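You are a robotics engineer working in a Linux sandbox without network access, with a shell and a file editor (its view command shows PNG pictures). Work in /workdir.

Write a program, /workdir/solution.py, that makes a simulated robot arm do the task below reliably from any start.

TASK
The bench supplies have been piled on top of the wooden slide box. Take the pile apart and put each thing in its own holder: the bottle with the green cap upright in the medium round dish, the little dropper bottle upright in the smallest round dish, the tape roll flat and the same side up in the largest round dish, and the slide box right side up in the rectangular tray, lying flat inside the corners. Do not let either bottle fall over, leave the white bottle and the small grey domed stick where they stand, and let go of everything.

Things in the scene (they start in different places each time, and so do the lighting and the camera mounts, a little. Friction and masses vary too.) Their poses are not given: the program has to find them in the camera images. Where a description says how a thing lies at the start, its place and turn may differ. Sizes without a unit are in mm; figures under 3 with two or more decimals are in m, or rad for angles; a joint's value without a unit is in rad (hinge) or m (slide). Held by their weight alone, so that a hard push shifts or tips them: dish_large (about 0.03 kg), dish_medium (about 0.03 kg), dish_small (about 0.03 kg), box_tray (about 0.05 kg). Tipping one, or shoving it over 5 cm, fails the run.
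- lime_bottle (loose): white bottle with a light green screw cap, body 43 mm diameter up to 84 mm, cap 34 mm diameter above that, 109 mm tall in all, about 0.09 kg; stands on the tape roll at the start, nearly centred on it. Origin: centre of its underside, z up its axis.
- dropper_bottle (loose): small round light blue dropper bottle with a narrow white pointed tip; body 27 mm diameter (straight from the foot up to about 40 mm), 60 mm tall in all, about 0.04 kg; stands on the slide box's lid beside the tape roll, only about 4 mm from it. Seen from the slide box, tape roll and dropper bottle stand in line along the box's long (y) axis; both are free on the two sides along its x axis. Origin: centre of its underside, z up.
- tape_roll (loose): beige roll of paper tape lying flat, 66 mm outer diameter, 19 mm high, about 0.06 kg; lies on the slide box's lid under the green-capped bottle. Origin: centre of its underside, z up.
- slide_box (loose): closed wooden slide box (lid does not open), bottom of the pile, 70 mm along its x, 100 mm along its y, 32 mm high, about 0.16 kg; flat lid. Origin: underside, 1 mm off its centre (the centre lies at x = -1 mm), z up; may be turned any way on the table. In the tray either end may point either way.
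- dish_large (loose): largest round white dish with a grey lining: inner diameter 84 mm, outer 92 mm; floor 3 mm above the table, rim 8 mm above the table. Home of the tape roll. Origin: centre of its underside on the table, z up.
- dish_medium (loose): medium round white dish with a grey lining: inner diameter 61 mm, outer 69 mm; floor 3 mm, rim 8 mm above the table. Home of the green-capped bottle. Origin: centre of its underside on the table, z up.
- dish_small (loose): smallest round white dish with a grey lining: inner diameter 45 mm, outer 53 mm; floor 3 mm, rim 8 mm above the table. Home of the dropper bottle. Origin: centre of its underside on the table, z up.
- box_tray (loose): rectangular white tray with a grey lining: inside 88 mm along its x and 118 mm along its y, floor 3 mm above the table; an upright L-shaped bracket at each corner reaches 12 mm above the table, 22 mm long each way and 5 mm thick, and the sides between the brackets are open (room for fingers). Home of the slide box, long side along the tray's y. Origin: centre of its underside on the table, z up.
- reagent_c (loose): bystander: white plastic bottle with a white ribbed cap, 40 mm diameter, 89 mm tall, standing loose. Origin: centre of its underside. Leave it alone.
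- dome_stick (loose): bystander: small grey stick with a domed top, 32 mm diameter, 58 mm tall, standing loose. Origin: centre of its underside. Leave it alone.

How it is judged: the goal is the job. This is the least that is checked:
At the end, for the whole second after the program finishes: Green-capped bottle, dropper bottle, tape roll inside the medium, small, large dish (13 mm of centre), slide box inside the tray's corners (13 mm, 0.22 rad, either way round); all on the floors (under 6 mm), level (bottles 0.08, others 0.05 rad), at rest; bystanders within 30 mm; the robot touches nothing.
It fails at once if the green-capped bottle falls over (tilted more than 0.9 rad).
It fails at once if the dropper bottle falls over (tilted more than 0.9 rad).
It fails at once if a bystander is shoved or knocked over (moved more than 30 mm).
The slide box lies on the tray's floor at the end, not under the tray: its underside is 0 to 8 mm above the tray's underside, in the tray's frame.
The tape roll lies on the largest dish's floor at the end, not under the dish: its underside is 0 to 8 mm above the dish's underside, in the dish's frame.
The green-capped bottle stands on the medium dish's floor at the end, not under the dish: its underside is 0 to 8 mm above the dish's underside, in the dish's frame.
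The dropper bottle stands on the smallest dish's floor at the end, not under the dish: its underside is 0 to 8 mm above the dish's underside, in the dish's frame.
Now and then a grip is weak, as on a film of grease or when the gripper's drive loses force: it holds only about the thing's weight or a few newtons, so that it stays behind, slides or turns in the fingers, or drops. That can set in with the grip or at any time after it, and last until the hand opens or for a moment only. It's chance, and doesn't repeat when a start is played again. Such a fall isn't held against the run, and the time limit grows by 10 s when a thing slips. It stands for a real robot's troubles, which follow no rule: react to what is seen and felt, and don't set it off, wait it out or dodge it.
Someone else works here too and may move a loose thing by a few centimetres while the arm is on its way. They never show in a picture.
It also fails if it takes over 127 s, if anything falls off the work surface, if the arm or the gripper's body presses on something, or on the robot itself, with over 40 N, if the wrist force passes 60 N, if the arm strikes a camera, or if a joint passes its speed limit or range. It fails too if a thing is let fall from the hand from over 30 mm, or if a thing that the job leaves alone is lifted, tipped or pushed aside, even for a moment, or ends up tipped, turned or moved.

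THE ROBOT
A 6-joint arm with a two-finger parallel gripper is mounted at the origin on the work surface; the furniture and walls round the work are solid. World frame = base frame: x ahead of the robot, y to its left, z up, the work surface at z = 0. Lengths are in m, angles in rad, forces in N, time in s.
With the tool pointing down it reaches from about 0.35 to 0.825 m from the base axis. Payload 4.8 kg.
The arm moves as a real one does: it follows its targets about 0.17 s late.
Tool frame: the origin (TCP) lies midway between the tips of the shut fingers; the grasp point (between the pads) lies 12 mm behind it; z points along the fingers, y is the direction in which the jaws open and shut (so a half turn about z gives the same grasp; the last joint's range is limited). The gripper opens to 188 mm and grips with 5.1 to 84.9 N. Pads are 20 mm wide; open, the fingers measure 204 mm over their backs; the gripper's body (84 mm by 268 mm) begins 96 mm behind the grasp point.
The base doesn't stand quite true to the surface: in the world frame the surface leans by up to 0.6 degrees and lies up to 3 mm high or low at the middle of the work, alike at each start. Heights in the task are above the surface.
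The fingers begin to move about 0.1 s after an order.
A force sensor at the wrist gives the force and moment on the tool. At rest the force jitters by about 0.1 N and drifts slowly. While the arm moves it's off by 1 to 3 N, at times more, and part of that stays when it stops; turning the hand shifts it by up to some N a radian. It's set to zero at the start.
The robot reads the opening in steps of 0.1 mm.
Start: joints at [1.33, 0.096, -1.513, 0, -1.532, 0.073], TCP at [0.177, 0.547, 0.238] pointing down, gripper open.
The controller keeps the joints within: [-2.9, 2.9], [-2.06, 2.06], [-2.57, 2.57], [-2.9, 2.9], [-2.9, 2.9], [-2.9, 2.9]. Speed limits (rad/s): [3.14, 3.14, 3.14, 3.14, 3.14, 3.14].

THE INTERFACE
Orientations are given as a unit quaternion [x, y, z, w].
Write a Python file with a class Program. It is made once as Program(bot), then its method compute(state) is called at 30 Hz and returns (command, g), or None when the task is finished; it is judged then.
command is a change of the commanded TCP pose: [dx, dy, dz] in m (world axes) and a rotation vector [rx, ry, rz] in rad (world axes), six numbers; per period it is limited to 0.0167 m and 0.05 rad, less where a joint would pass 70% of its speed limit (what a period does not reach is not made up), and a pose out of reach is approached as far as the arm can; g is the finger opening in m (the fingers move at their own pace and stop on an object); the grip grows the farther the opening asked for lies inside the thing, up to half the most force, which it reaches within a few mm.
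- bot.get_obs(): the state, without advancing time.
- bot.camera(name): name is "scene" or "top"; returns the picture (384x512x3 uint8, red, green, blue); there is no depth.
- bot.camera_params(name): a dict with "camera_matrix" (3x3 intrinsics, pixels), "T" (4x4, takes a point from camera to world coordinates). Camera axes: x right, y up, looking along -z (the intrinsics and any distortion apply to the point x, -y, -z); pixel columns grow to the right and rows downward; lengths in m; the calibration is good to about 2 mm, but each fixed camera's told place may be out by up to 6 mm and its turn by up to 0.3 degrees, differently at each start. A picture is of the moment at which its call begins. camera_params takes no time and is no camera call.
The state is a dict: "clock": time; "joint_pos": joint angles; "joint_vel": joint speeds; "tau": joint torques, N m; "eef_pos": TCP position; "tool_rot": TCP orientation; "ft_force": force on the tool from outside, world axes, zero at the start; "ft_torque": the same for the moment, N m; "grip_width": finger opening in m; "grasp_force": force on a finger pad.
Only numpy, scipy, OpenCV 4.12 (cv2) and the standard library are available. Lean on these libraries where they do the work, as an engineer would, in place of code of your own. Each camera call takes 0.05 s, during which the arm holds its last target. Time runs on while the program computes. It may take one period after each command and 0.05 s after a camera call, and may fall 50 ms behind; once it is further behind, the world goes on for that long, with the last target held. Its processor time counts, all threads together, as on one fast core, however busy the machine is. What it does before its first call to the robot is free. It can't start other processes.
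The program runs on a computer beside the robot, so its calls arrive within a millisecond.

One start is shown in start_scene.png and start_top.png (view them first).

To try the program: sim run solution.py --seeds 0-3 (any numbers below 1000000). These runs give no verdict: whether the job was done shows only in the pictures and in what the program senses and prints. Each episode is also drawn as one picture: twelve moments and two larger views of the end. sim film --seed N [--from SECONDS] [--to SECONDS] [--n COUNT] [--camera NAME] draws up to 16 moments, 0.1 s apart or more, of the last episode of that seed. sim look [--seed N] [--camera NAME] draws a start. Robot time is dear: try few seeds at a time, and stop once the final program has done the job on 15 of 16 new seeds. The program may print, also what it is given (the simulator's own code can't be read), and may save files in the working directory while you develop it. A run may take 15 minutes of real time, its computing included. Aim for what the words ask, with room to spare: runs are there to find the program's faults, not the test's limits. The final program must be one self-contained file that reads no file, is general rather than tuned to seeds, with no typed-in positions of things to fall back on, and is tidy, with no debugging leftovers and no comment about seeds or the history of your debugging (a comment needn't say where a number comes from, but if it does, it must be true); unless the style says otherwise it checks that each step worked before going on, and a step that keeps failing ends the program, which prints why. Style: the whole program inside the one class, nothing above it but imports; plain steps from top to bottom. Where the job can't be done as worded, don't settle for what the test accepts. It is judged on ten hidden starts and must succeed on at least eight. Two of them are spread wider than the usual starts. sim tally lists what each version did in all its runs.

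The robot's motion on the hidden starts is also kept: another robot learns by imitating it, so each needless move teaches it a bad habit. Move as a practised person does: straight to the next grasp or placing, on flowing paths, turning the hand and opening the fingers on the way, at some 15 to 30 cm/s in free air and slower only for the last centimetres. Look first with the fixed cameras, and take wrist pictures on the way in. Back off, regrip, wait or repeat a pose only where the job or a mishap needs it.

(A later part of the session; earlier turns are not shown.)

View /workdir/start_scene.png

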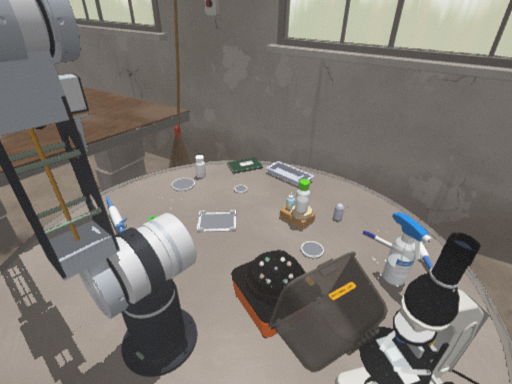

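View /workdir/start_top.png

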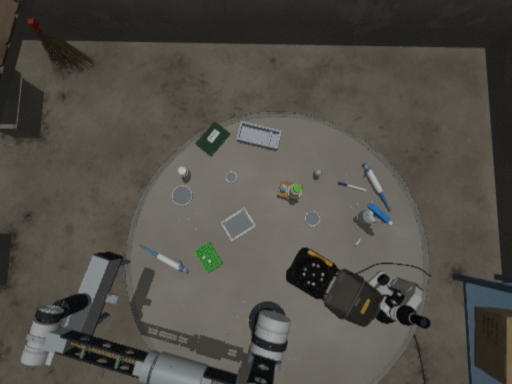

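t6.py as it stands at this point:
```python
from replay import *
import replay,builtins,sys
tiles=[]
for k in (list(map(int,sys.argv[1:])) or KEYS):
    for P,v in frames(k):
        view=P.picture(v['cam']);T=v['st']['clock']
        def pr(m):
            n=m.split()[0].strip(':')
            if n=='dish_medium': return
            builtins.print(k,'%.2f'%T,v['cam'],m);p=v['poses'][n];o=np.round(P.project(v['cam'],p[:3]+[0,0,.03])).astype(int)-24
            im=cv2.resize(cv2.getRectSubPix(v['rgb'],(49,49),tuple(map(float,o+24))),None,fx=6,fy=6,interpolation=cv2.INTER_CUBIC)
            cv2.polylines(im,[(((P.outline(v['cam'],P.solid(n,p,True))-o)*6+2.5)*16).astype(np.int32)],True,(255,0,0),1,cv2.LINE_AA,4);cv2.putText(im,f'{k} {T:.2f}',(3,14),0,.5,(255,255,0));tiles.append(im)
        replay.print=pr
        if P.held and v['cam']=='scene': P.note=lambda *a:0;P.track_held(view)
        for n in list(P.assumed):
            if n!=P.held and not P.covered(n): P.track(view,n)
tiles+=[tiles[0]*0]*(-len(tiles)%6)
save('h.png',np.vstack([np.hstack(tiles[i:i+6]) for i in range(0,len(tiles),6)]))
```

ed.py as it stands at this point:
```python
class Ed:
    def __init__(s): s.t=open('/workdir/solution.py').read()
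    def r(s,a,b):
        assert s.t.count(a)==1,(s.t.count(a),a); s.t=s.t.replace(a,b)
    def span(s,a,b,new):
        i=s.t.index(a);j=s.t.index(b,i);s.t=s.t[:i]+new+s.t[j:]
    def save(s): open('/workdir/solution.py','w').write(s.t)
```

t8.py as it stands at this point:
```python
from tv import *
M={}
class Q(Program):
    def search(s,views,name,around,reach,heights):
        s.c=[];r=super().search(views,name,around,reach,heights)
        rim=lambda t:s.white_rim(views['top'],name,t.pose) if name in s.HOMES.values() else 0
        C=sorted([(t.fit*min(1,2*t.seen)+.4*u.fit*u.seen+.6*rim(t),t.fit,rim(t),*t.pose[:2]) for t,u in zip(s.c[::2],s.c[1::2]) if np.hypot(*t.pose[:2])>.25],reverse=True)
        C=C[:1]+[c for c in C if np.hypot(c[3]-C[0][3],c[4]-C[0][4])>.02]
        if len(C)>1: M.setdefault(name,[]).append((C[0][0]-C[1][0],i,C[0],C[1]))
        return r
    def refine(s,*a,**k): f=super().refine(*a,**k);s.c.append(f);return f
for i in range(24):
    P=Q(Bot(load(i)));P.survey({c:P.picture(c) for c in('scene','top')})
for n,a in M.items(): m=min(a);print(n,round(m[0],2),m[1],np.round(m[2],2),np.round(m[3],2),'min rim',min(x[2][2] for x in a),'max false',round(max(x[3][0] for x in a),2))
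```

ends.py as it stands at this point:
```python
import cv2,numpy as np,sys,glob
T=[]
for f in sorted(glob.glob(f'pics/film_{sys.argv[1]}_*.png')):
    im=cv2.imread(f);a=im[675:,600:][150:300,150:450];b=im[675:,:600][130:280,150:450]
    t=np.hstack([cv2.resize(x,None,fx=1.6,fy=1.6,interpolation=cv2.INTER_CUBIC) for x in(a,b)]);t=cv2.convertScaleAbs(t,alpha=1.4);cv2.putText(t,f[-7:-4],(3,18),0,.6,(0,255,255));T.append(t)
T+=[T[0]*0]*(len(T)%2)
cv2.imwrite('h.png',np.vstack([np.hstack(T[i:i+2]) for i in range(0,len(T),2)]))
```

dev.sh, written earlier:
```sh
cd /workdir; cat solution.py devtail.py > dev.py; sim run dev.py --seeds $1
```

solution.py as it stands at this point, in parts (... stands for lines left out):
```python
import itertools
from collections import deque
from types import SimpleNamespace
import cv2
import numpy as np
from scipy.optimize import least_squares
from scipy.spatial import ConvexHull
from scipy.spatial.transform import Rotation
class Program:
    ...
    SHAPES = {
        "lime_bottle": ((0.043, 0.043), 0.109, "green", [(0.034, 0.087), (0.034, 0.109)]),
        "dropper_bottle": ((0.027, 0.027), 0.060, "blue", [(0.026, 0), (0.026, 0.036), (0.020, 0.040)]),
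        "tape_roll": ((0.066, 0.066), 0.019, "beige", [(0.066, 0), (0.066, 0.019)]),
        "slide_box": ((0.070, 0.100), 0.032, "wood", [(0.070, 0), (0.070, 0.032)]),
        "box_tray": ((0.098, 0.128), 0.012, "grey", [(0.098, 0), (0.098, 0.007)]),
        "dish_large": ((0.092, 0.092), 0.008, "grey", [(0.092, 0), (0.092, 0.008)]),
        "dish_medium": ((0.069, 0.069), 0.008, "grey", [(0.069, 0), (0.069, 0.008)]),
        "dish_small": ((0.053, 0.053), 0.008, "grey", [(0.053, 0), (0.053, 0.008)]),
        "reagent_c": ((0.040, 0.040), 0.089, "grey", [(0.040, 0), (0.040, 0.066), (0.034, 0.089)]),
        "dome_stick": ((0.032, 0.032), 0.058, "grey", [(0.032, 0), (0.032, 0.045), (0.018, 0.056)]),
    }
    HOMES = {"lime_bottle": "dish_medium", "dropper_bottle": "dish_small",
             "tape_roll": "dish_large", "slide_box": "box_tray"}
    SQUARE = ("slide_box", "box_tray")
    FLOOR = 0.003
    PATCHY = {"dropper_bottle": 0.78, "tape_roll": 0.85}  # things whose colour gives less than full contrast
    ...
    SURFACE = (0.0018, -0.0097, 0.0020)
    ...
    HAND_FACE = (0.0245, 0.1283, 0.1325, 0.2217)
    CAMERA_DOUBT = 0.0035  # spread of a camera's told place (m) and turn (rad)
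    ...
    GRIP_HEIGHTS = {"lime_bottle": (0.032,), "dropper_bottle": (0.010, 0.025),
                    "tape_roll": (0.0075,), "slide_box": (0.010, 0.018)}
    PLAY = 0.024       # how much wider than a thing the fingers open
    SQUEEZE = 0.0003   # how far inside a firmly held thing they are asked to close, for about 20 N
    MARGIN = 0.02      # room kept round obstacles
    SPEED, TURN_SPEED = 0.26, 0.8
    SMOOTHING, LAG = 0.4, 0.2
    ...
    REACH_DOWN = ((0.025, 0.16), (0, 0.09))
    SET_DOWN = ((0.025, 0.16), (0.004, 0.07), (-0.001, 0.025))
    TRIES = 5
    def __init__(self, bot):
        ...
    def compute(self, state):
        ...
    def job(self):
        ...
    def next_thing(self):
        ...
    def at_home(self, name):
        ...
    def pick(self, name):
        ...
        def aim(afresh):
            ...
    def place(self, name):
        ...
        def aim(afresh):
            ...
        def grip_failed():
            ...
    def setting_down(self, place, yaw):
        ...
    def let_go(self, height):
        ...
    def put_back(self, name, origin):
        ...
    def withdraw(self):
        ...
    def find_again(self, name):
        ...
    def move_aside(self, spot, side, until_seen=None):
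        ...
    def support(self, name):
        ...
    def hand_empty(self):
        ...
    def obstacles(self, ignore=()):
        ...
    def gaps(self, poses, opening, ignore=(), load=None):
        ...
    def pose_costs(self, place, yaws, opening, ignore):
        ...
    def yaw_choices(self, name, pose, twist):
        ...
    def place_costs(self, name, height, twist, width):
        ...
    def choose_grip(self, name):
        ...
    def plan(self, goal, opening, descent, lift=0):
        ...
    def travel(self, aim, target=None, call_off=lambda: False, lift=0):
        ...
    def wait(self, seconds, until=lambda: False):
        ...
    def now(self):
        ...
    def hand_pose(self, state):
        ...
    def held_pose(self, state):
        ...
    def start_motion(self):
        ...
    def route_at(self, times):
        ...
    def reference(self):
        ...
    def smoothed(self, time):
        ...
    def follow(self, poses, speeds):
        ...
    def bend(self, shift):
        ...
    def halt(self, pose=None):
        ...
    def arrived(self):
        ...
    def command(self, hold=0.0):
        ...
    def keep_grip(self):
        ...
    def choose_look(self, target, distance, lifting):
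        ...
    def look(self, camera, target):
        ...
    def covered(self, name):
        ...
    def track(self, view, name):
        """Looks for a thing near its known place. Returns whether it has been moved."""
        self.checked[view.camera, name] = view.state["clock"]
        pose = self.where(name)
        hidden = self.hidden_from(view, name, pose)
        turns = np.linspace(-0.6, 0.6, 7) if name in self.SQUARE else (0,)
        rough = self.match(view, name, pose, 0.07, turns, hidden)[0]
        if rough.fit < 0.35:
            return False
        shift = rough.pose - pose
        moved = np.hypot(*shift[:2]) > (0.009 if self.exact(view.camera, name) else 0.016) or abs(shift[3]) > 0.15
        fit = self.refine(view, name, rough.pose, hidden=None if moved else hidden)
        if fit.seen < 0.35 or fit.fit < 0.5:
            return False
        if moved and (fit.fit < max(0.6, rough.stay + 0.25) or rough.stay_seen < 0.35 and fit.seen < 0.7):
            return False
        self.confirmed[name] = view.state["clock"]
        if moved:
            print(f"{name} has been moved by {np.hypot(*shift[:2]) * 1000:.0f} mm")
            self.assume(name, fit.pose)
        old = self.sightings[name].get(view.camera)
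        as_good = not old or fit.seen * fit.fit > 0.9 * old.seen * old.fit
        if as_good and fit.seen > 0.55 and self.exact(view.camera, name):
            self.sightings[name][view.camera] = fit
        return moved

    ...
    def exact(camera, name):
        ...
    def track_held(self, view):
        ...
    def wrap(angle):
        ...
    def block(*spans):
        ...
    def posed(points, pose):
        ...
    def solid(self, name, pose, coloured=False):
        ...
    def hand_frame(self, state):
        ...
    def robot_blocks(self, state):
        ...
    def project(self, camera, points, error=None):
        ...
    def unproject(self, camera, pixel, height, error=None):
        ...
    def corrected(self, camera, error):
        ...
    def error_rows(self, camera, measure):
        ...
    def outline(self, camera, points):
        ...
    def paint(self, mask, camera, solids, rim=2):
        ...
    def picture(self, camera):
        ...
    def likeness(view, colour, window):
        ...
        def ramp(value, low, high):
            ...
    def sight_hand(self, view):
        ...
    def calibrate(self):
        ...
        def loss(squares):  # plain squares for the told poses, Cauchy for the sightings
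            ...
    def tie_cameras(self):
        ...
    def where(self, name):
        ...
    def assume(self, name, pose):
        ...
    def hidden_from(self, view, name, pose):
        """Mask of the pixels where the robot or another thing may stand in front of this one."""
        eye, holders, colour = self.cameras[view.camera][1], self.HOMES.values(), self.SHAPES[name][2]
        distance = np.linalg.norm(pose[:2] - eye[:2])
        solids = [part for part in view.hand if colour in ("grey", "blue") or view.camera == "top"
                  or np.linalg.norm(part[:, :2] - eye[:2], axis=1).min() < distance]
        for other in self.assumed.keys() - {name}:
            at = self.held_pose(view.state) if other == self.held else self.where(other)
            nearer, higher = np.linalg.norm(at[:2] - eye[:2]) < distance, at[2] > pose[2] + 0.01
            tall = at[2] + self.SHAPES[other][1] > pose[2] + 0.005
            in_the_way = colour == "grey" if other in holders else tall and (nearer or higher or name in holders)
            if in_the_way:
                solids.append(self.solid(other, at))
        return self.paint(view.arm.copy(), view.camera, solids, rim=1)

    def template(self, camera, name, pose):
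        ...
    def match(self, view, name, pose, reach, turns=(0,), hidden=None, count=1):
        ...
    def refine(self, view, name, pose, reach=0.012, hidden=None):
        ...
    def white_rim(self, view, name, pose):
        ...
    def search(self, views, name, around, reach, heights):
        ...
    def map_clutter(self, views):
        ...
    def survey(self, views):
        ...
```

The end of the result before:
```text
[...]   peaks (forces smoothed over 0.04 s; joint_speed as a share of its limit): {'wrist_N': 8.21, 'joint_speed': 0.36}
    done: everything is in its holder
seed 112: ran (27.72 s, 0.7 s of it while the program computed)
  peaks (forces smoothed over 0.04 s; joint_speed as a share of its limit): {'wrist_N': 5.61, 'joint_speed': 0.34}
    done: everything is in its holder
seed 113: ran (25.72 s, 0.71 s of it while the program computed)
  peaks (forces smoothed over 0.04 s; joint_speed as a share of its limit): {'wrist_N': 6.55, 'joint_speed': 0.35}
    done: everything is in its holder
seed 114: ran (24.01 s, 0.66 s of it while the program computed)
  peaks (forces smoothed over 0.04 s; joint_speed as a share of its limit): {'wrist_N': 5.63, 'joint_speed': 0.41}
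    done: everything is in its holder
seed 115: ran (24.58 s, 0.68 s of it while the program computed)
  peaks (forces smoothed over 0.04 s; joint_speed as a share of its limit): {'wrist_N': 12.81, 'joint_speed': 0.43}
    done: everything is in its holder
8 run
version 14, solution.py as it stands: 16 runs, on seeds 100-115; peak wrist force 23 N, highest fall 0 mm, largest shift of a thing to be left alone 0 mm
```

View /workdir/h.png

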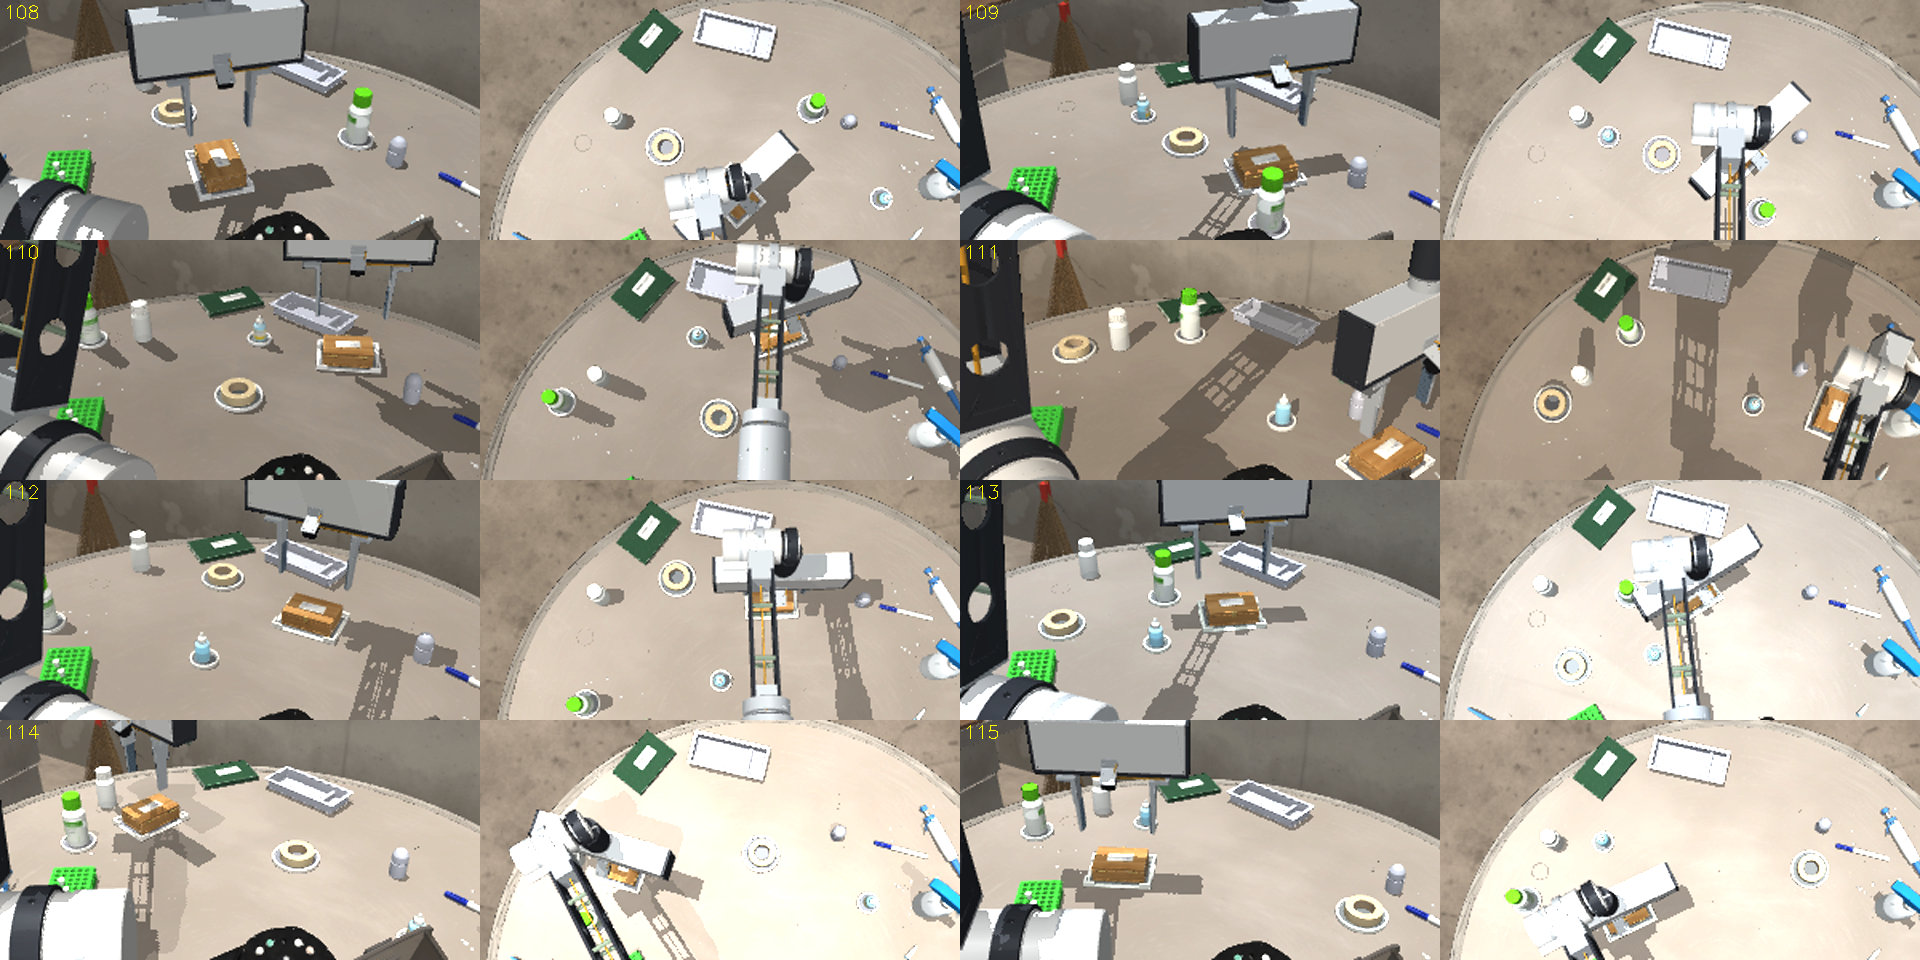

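```bash
cd /workdir; sh dev.sh 110 | tee out.txt; K=$(grep -o 'key [0-9]*' out.txt | cut -d' ' -f2); OMP_NUM_THREADS=1 python3 t6.py $K
```

View /workdir/h.png

```text
seed 110: ran (32.16 s, 0.74 s of it while the program computed)
  peaks (forces smoothed over 0.04 s; joint_speed as a share of its limit): {'wrist_N': 6.55, 'joint_speed': 0.26}
  printed:
    0.87 dropper_bottle has been moved by 40 mm
    1.22 dropper_bottle has been moved by 38 mm
    2.27 dropper_bottle has been moved by 40 mm
    2.62 dropper_bottle has been moved by 38 mm
    3.67 dropper_bottle has been moved by 40 mm
    6.03 dropper_bottle has been moved by 40 mm
    13.52 weak dropper_bottle 5.6 [ 0.548 -0.152  0.043  0.261]
    13.55 dropper_bottle: the grip is weak, setting it back down for a new one
    13.68 dropper_bottle: it has slid 28 mm in the fingers
    13.93 dropper_bottle: it slipped out of the fingers
    13.93 firm None 0.0 [ 0.552 -0.153  0.08   0.261]
    14.33 placed dropper_bottle [ 0.5518 -0.1525  0.0797  0.2607] z under 41.0
    30.65 done: everything is in its holder
    30.65 key 56202
    30.65 final lime [0.7 1.4] drop [-0.5 -0.9] tape [-0.6 -0.5] slid [0.8 1.5]
seed 110 drawn, picture: /workdir/pics/film_85_110.png
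1 run
56202 0.87 scene dropper_bottle has been moved by 39 mm
56202 1.22 top dropper_bottle has been moved by 38 mm
56202 1.57 scene dropper_bottle has been moved by 39 mm
56202 2.27 scene dropper_bottle has been moved by 39 mm
56202 2.62 top dropper_bottle has been moved by 39 mm
56202 3.67 scene dropper_bottle has been moved by 40 mm
56202 5.85 scene dropper_bottle has been moved by 40 mm
56202 6.03 scene dropper_bottle has been moved by 40 mm
56202 13.68 scene dropper_bottle: it has slid 28 mm in the fingers
```

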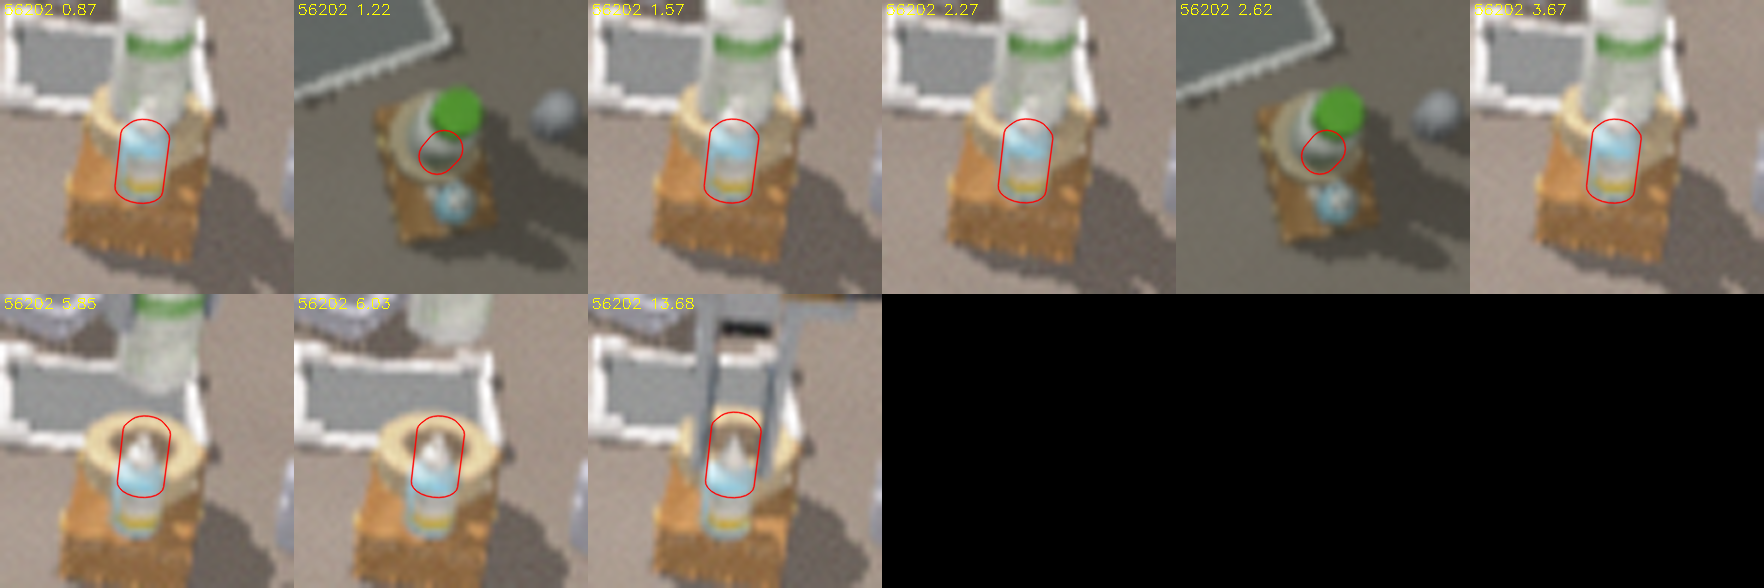

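```bash
cd /workdir; python3 - <<'E'
from ed import Ed
e=Ed()
e.span("            nearer, higher = ","                solids.append(self.solid(other, at))",'''            nearer = np.linalg.norm(at[:2] - eye[:2]) < distance
            on_top = np.hypot(*(at - pose)[:2]) < self.SHAPES[name][0][1] / 2 + 0.005
            tall = at[2] + self.SHAPES[other][1] > pose[2] + 0.005
            if colour == "grey" or other not in holders and tall and (nearer or on_top):
''')
e.r('"""Mask of the pixels where the robot or another thing may stand in front of this one."""','"""Mask of the pixels where the robot or another thing may hide this one, or be taken for it."""')
e.r("""        self.confirmed[name] = view""","""        if moved and not self.exact(view.camera, name) and (rough.stay > 0.3 or fit.seen < 0.7):
            return False
        self.confirmed[name] = view""")
e.save()
E
export OMP_NUM_THREADS=1 OPENBLAS_NUM_THREADS=1; python3 t8.py | cut -c1-30; python3 tv.py | cut -c1-70 | sed -n '1,24p' | awk '{printf "%s:%s,%s ",$1,$5,$6}'; echo; sed -i 's/KEYS=\[/KEYS=[56202,89855,50362,/' replay.py; python3 t6.py 2>&1
```

```text
lime_bottle 0.82 10 [1.07 0.7 
box_tray 0.67 7 [ 1.69  0.9   
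dish_large 0.72 8 [ 1.45  0.93
dish_medium 0.41 8 [1.38 0.94 
dish_small 0.73 22 [ 1.54  0.9
reagent_c 0.35 11 [0.94 0.88 0
dome_stick 0.37 19 [ 1.05  0.8
0:dropper:60,slide_b:74 1:dropper:82,slide_b:82 2:dropper:69,slide_b:73/85 3:dropper:71,slide_b:78 4:dropper:65,slide_b:73/79 5:dropper:68,slide_b:78/87 6:dropper:64,slide_b:72/85 7:dropper:69,slide_b:84/80 8:dropper:68,slide_b:78/80 9:dropper:67,slide_b:84/86 10:slide_b:66,box_tra:90 11:dropper:78,slide_b:76/81 12:dropper:70,slide_b:79/82 13:dropper:68,slide_b:73 14:dropper:76,slide_b:79/85 15:dropper:57,slide_b:69/85 16:dropper:69,slide_b:79 17:dropper:73,slide_b:76/87 18:dropper:74,slide_b:74/77 19:dropper:67,slide_b:75/86 20:dropper:66,slide_b:73/84 21:dropper:72,slide_b:78/61 22:dropper:67,slide_b:75 23:dropper:45,slide_b:80/86 
56202 1.22 top dropper_bottle has been moved by 38 mm
56202 2.62 top dropper_bottle has been moved by 38 mm
56202 4.02 scene dropper_bottle has been moved by 39 mm
56202 4.37 scene dropper_bottle has been moved by 39 mm
56202 4.72 scene dropper_bottle has been moved by 39 mm
56202 5.67 scene dropper_bottle has been moved by 39 mm
56202 5.85 scene dropper_bottle has been moved by 40 mm
56202 6.03 scene dropper_bottle has been moved by 40 mm
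56202 13.68 scene dropper_bottle: it has slid 28 mm in the fingers
89855 6.67 scene lime_bottle: it has slid 29 mm in the fingers
31534 4.79 scene lime_bottle: it has slid 7 mm in the fingers
79854 5.50 scene lime_bottle: it has slid 16 mm in the fingers
62883 10.32 scene dropper_bottle: it has slid 35 mm in the fingers
91299 17.77 scene tape_roll: it has slid 7 mm in the fingers
51162 15.57 scene tape_roll has been moved by 26 mm
51162 16.12 scene tape_roll has been moved by 20 mm
51162 17.88 scene tape_roll: it has slid 22 mm in the fingers
51162 27.58 scene slide_box: it has slid 16 mm in the fingers
```

```bash
cd /workdir; sim run solution.py --seeds 200-207 > out.txt; grep -v -e printed -e drawn out.txt | sed 's/peaks (.*limit)//'; python3 ends.py $(grep -m1 drawn out.txt | sed 's/.*film_\([0-9]*\)_.*/\1/'); sim tally | tail -1
```

View /workdir/h.png

```text
seed 200: ran (26.79 s, 0.66 s of it while the program computed)
  : {'wrist_N': 5.62, 'joint_speed': 0.28}
    done: everything is in its holder
seed 201: ran (28.09 s, 0.69 s of it while the program computed)
  : {'wrist_N': 7.01, 'joint_speed': 0.2}
    done: everything is in its holder
seed 202: ran (26.67 s, 0.72 s of it while the program computed)
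  : {'wrist_N': 6.02, 'joint_speed': 0.36}
    done: everything is in its holder
seed 203: ran (25.44 s, 0.71 s of it while the program computed)
  : {'wrist_N': 5.36, 'joint_speed': 0.33}; upsets: ['dish_medium was moved 23 mm at 6.1 s']
    dish_medium has been moved by 23 mm
    done: everything is in its holder
seed 204: ran (25.09 s, 0.68 s of it while the program computed)
  : {'wrist_N': 8.95, 'joint_speed': 0.44}
    done: everything is in its holder
seed 205: ran (25.7 s, 0.75 s of it while the program computed)
  : {'wrist_N': 5.04, 'joint_speed': 0.16}; upsets: ['dish_medium was moved 21 mm at 3.2 s']
    dish_medium has been moved by 22 mm
    tape_roll: it slipped out of the fingers
    done: everything is in its holder
seed 206: ran (26.02 s, 0.69 s of it while the program computed)
  : {'wrist_N': 8.4, 'joint_speed': 0.33}; upsets: ['dish_medium was moved 22 mm at 4.0 s']
    lime_bottle: the grip is weak, setting it back down for a new one
    lime_bottle: it has slid 27 mm in the fingers
    dish_medium has been moved by 19 mm
    done: everything is in its holder
seed 207: ran (27.55 s, 0.7 s of it while the program computed)
  : {'wrist_N': 5.29, 'joint_speed': 0.41}; upsets: ['dish_medium was moved 16 mm at 1.6 s']
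    dish_medium has been moved by 17 mm
    done: everything is in its holder
8 run
version 16, solution.py as it stands: 8 runs, on seeds 200-207; peak wrist force 9 N, highest fall 2 mm, largest shift of a thing to be left alone 0 mm
```

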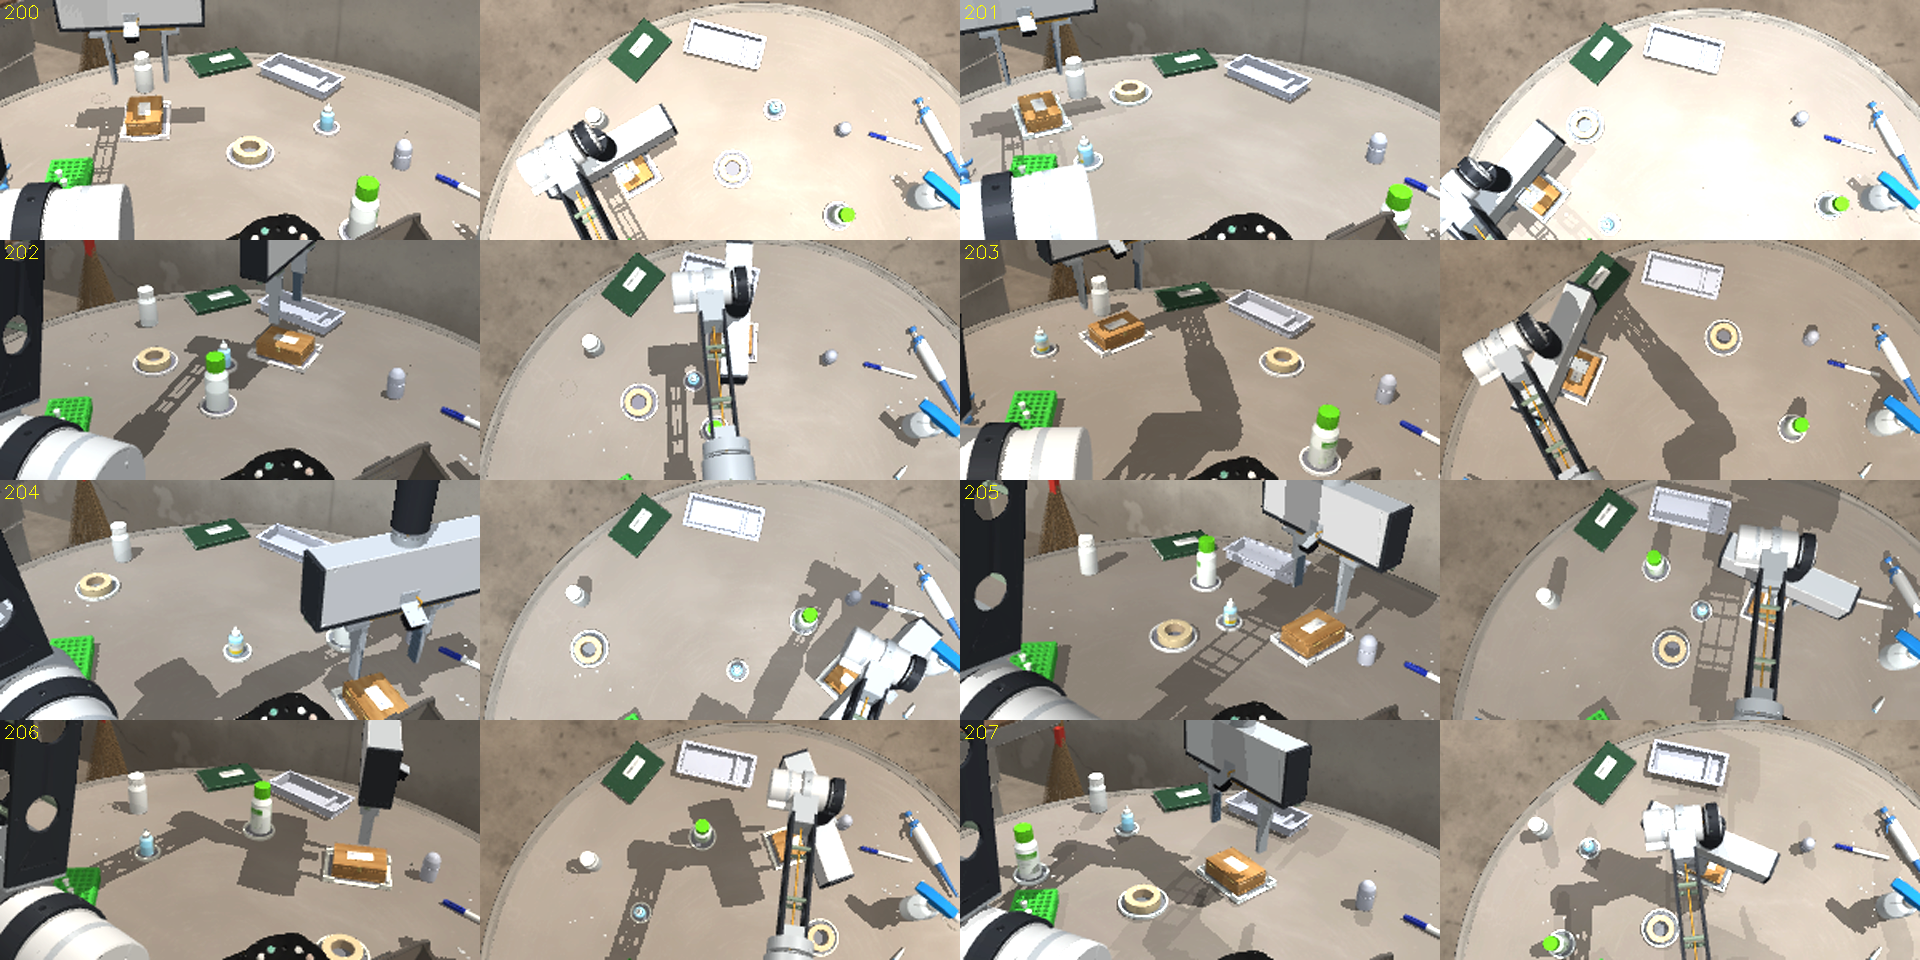

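```bash
cd /workdir; sim run solution.py --seeds 208-215 > out.txt; grep -v -e printed -e drawn out.txt | sed 's/peaks (.*limit)//'; python3 ends.py $(grep -m1 drawn out.txt | sed 's/.*film_\([0-9]*\)_.*/\1/'); sim tally; grep -n -i -e seed -e debug -e 'open(' -e note solution.py; wc -l solution.py
```

View /workdir/h.png

```text
seed 208: ran (33.04 s, 0.62 s of it while the program computed)
  : {'wrist_N': 7.87, 'joint_speed': 0.39}
    dropper_bottle: the grip is weak, setting it back down for a new one
    tape_roll: it has slid 6 mm in the fingers
    tape_roll: it slipped out of the fingers
    tape_roll has been moved by 9 mm
    dish_large has been moved by 14 mm
    done: everything is in its holder
seed 209: ran (27.65 s, 0.63 s of it while the program computed)
  : {'wrist_N': 12.45, 'joint_speed': 0.24}
    done: everything is in its holder
seed 210: ran (23.56 s, 0.71 s of it while the program computed)
  : {'wrist_N': 6.13, 'joint_speed': 0.36}; upsets: ['dish_medium was moved 23 mm at 4.5 s']
    dish_medium has been moved by 23 mm
    done: everything is in its holder
seed 211: ran (27.53 s, 0.68 s of it while the program computed)
  : {'wrist_N': 8.87, 'joint_speed': 0.31}; upsets: ['dish_medium was moved 22 mm at 6.5 s']
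    dish_medium has been moved by 22 mm
    done: everything is in its holder
seed 212: ran (27.06 s, 0.69 s of it while the program computed)
  : {'wrist_N': 8.54, 'joint_speed': 0.3}
    done: everything is in its holder
seed 213: ran (27.17 s, 0.73 s of it while the program computed)
  : {'wrist_N': 6.49, 'joint_speed': 0.25}
    done: everything is in its holder
seed 214: ran (28.68 s, 0.77 s of it while the program computed)
  : {'wrist_N': 5.51, 'joint_speed': 0.41}; upsets: ['dish_medium was moved 24 mm at 5.7 s']
    dish_medium has been moved by 24 mm
    done: everything is in its holder
seed 215: ran (24.75 s, 0.72 s of it while the program computed)
  : {'wrist_N': 4.83, 'joint_speed': 0.3}; upsets: ['dish_medium was moved 25 mm at 3.8 s']
    dish_medium has been moved by 25 mm
    done: everything is in its holder
8 run
versions 1-4: 28 runs
version 5, dev.py: 1 runs, on seeds 0; peak wrist force 4 N, highest fall 0 mm, largest shift of a thing to be left alone 0 mm
version 6, dev.py: 4 runs, on seeds 1-4; peak wrist force 6 N, highest fall 0 mm, largest shift of a thing to be left alone 0 mm
version 7, dev.py: 8 runs, on seeds 5-12; peak wrist force 4 N, highest fall 0 mm, largest shift of a thing to be left alone 0 mm
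version 8, dev.py: 6 runs, on seeds 5-10; peak wrist force 5 N, highest fall 0 mm, largest shift of a thing to be left alone 0 mm
version 9, devf.py: 3 runs, on seeds 0-2; peak wrist force 16 N, highest fall 26 mm, largest shift of a thing to be left alone 0 mm
version 10, devf.py: 3 runs, on seeds 1,4,7; peak wrist force 11 N, highest fall 74 mm, largest shift of a thing to be left alone 0 mm
version 11, dev.py: 10 runs, on seeds 11-20; peak wrist force 24 N, highest fall 6 mm, largest shift of a thing to be left alone 0 mm
version 12, devf.py: 3 runs, on seeds 1,4,16; peak wrist force 8 N, highest fall 88 mm, largest shift of a thing to be left alone 0 mm
version 13, devf.py: 2 runs, on seeds 1,16; peak wrist force 19 N, highest fall 56 mm, largest shift of a thing to be left alone 0 mm
version 14, solution.py: 16 runs, on seeds 100-115; peak wrist force 23 N, highest fall 0 mm, largest shift of a thing to be left alone 0 mm
version 15, dev.py: 1 runs, on seeds 110; peak wrist force 6 N, highest fall 0 mm, largest shift of a thing to be left alone 0 mm
version 16, solution.py as it stands: 16 runs, on seeds 200-215; peak wrist force 12 N, highest fall 2 mm, largest shift of a thing to be left alone 0 mm
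487:        """Keeps up a moderate squeeze, notes a weak one, and lets the fingers close in if the thing is gone."""
760:        """Notes that whatever both cameras see well is in one and the same place for both."""
943 solution.py
```

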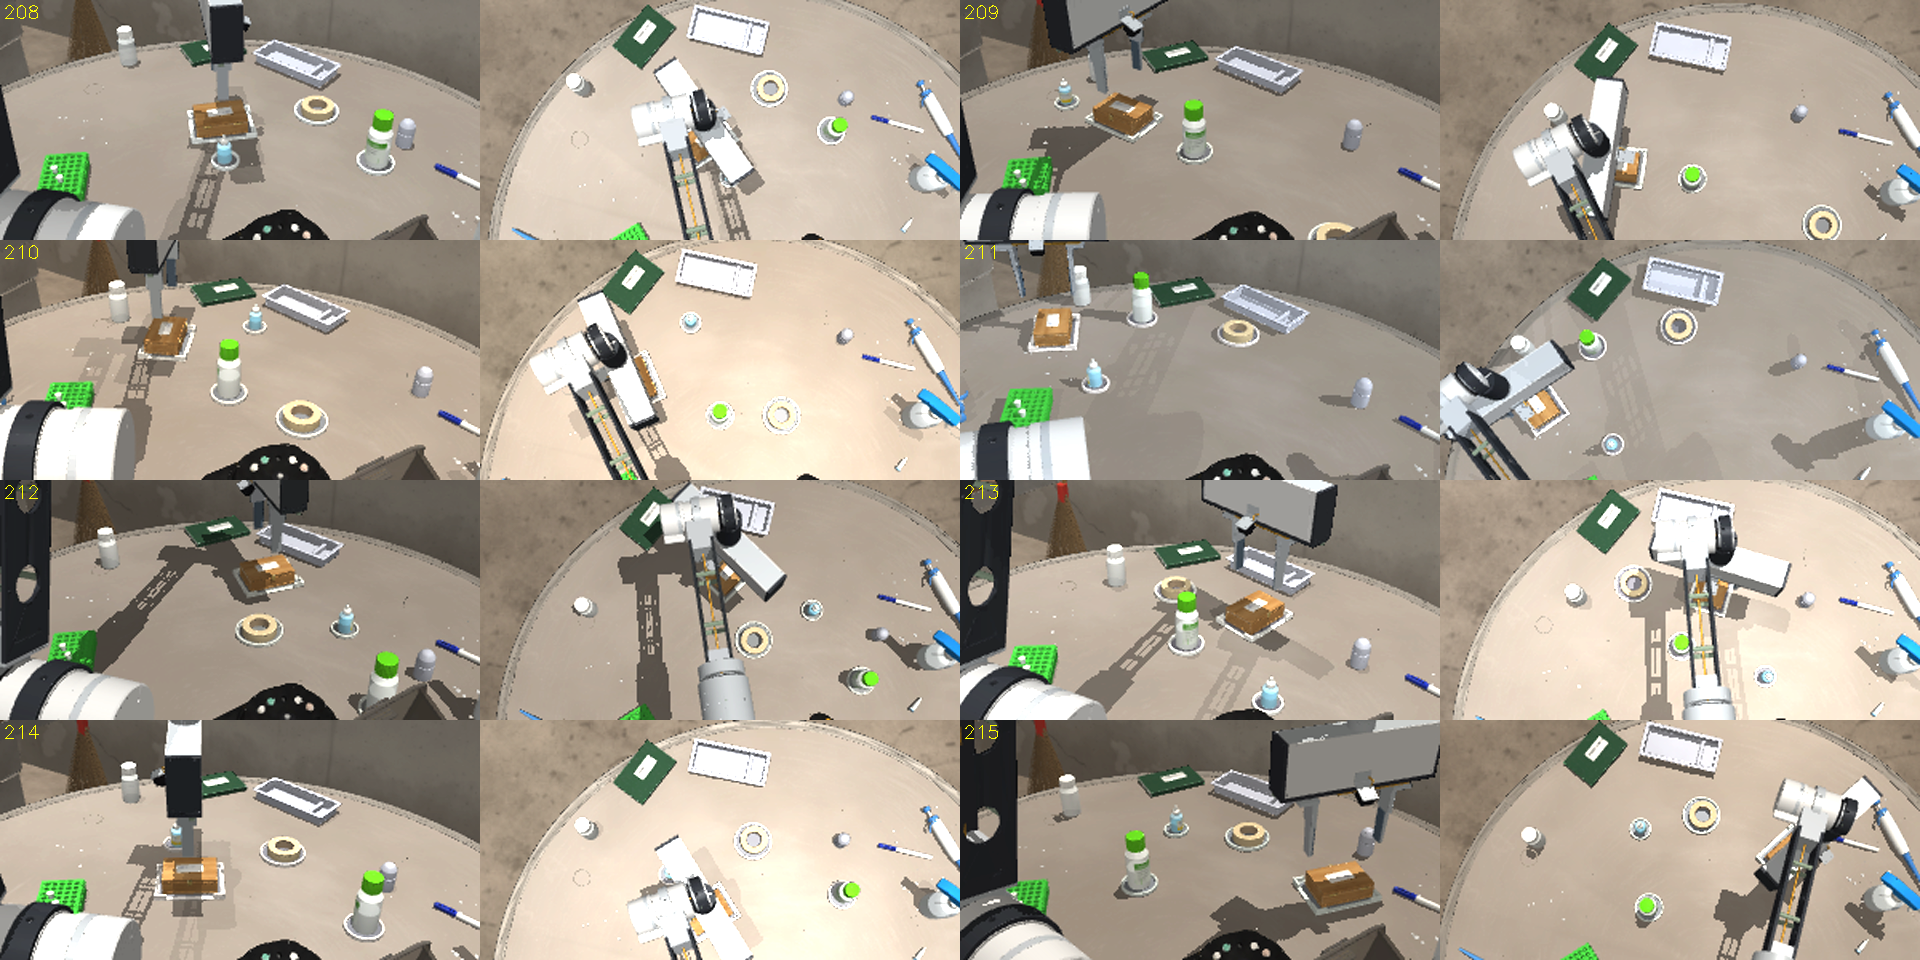

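```bash
cd /workdir && python3 -m py_compile solution.py && head -12 solution.py && sim tally | tail -40; sim film --seed 208 --from 10 --to 24 --n 16 --camera top
```

```text
import itertools
from collections import deque
from types import SimpleNamespace

import cv2
import numpy as np
from scipy.optimize import least_squares
from scipy.spatial import ConvexHull
from scipy.spatial.transform import Rotation


class Program:
versions 1-4: 28 runs
version 5, dev.py: 1 runs, on seeds 0; peak wrist force 4 N, highest fall 0 mm, largest shift of a thing to be left alone 0 mm
version 6, dev.py: 4 runs, on seeds 1-4; peak wrist force 6 N, highest fall 0 mm, largest shift of a thing to be left alone 0 mm
version 7, dev.py: 8 runs, on seeds 5-12; peak wrist force 4 N, highest fall 0 mm, largest shift of a thing to be left alone 0 mm
version 8, dev.py: 6 runs, on seeds 5-10; peak wrist force 5 N, highest fall 0 mm, largest shift of a thing to be left alone 0 mm
version 9, devf.py: 3 runs, on seeds 0-2; peak wrist force 16 N, highest fall 26 mm, largest shift of a thing to be left alone 0 mm
version 10, devf.py: 3 runs, on seeds 1,4,7; peak wrist force 11 N, highest fall 74 mm, largest shift of a thing to be left alone 0 mm
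version 11, dev.py: 10 runs, on seeds 11-20; peak wrist force 24 N, highest fall 6 mm, largest shift of a thing to be left alone 0 mm
version 12, devf.py: 3 runs, on seeds 1,4,16; peak wrist force 8 N, highest fall 88 mm, largest shift of a thing to be left alone 0 mm
version 13, devf.py: 2 runs, on seeds 1,16; peak wrist force 19 N, highest fall 56 mm, largest shift of a thing to be left alone 0 mm
version 14, solution.py: 16 runs, on seeds 100-115; peak wrist force 23 N, highest fall 0 mm, largest shift of a thing to be left alone 0 mm
version 15, dev.py: 1 runs, on seeds 110; peak wrist force 6 N, highest fall 0 mm, largest shift of a thing to be left alone 0 mm
version 16, solution.py as it stands: 16 runs, on seeds 200-215; peak wrist force 12 N, highest fall 2 mm, largest shift of a thing to be left alone 0 mm
picture: /workdir/pics/part_1_208.png
```

View /workdir/pics/part_1_208.png

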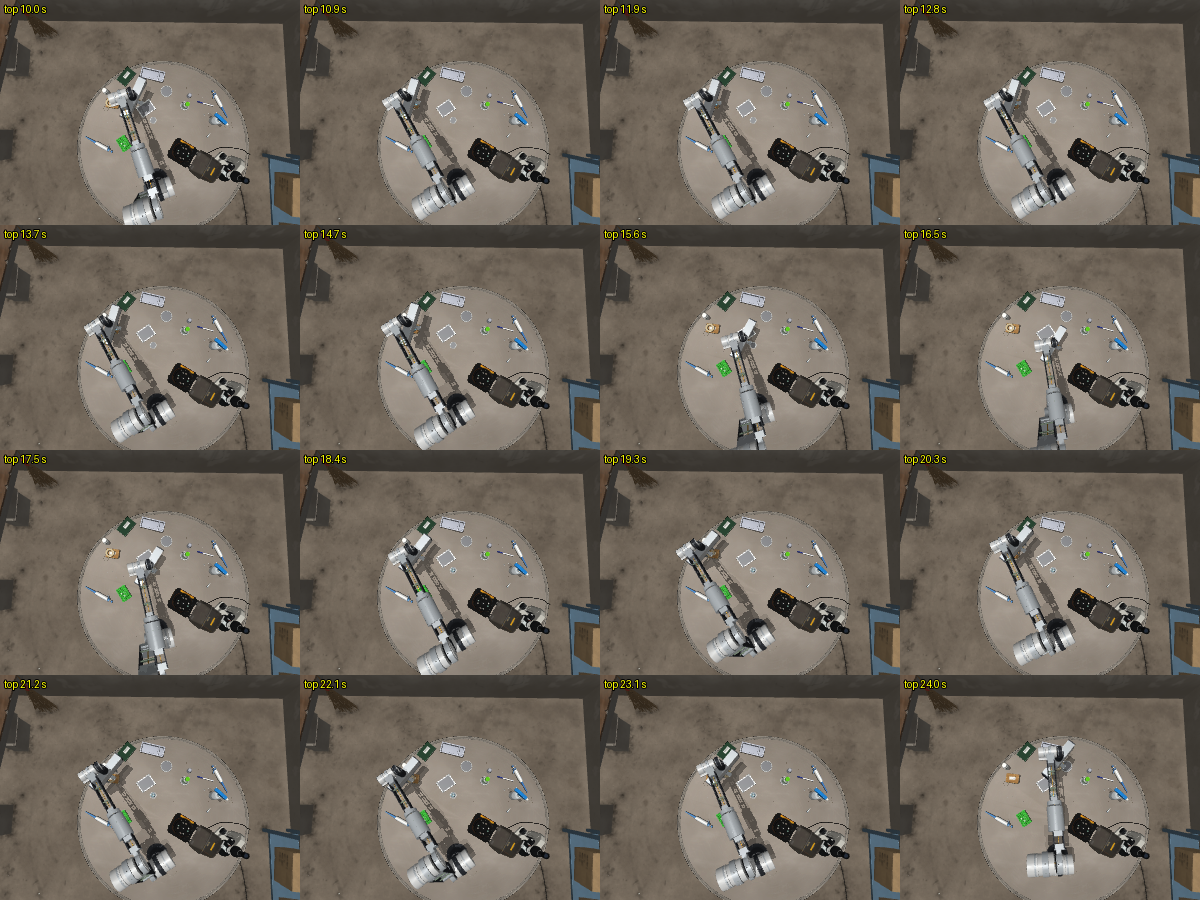

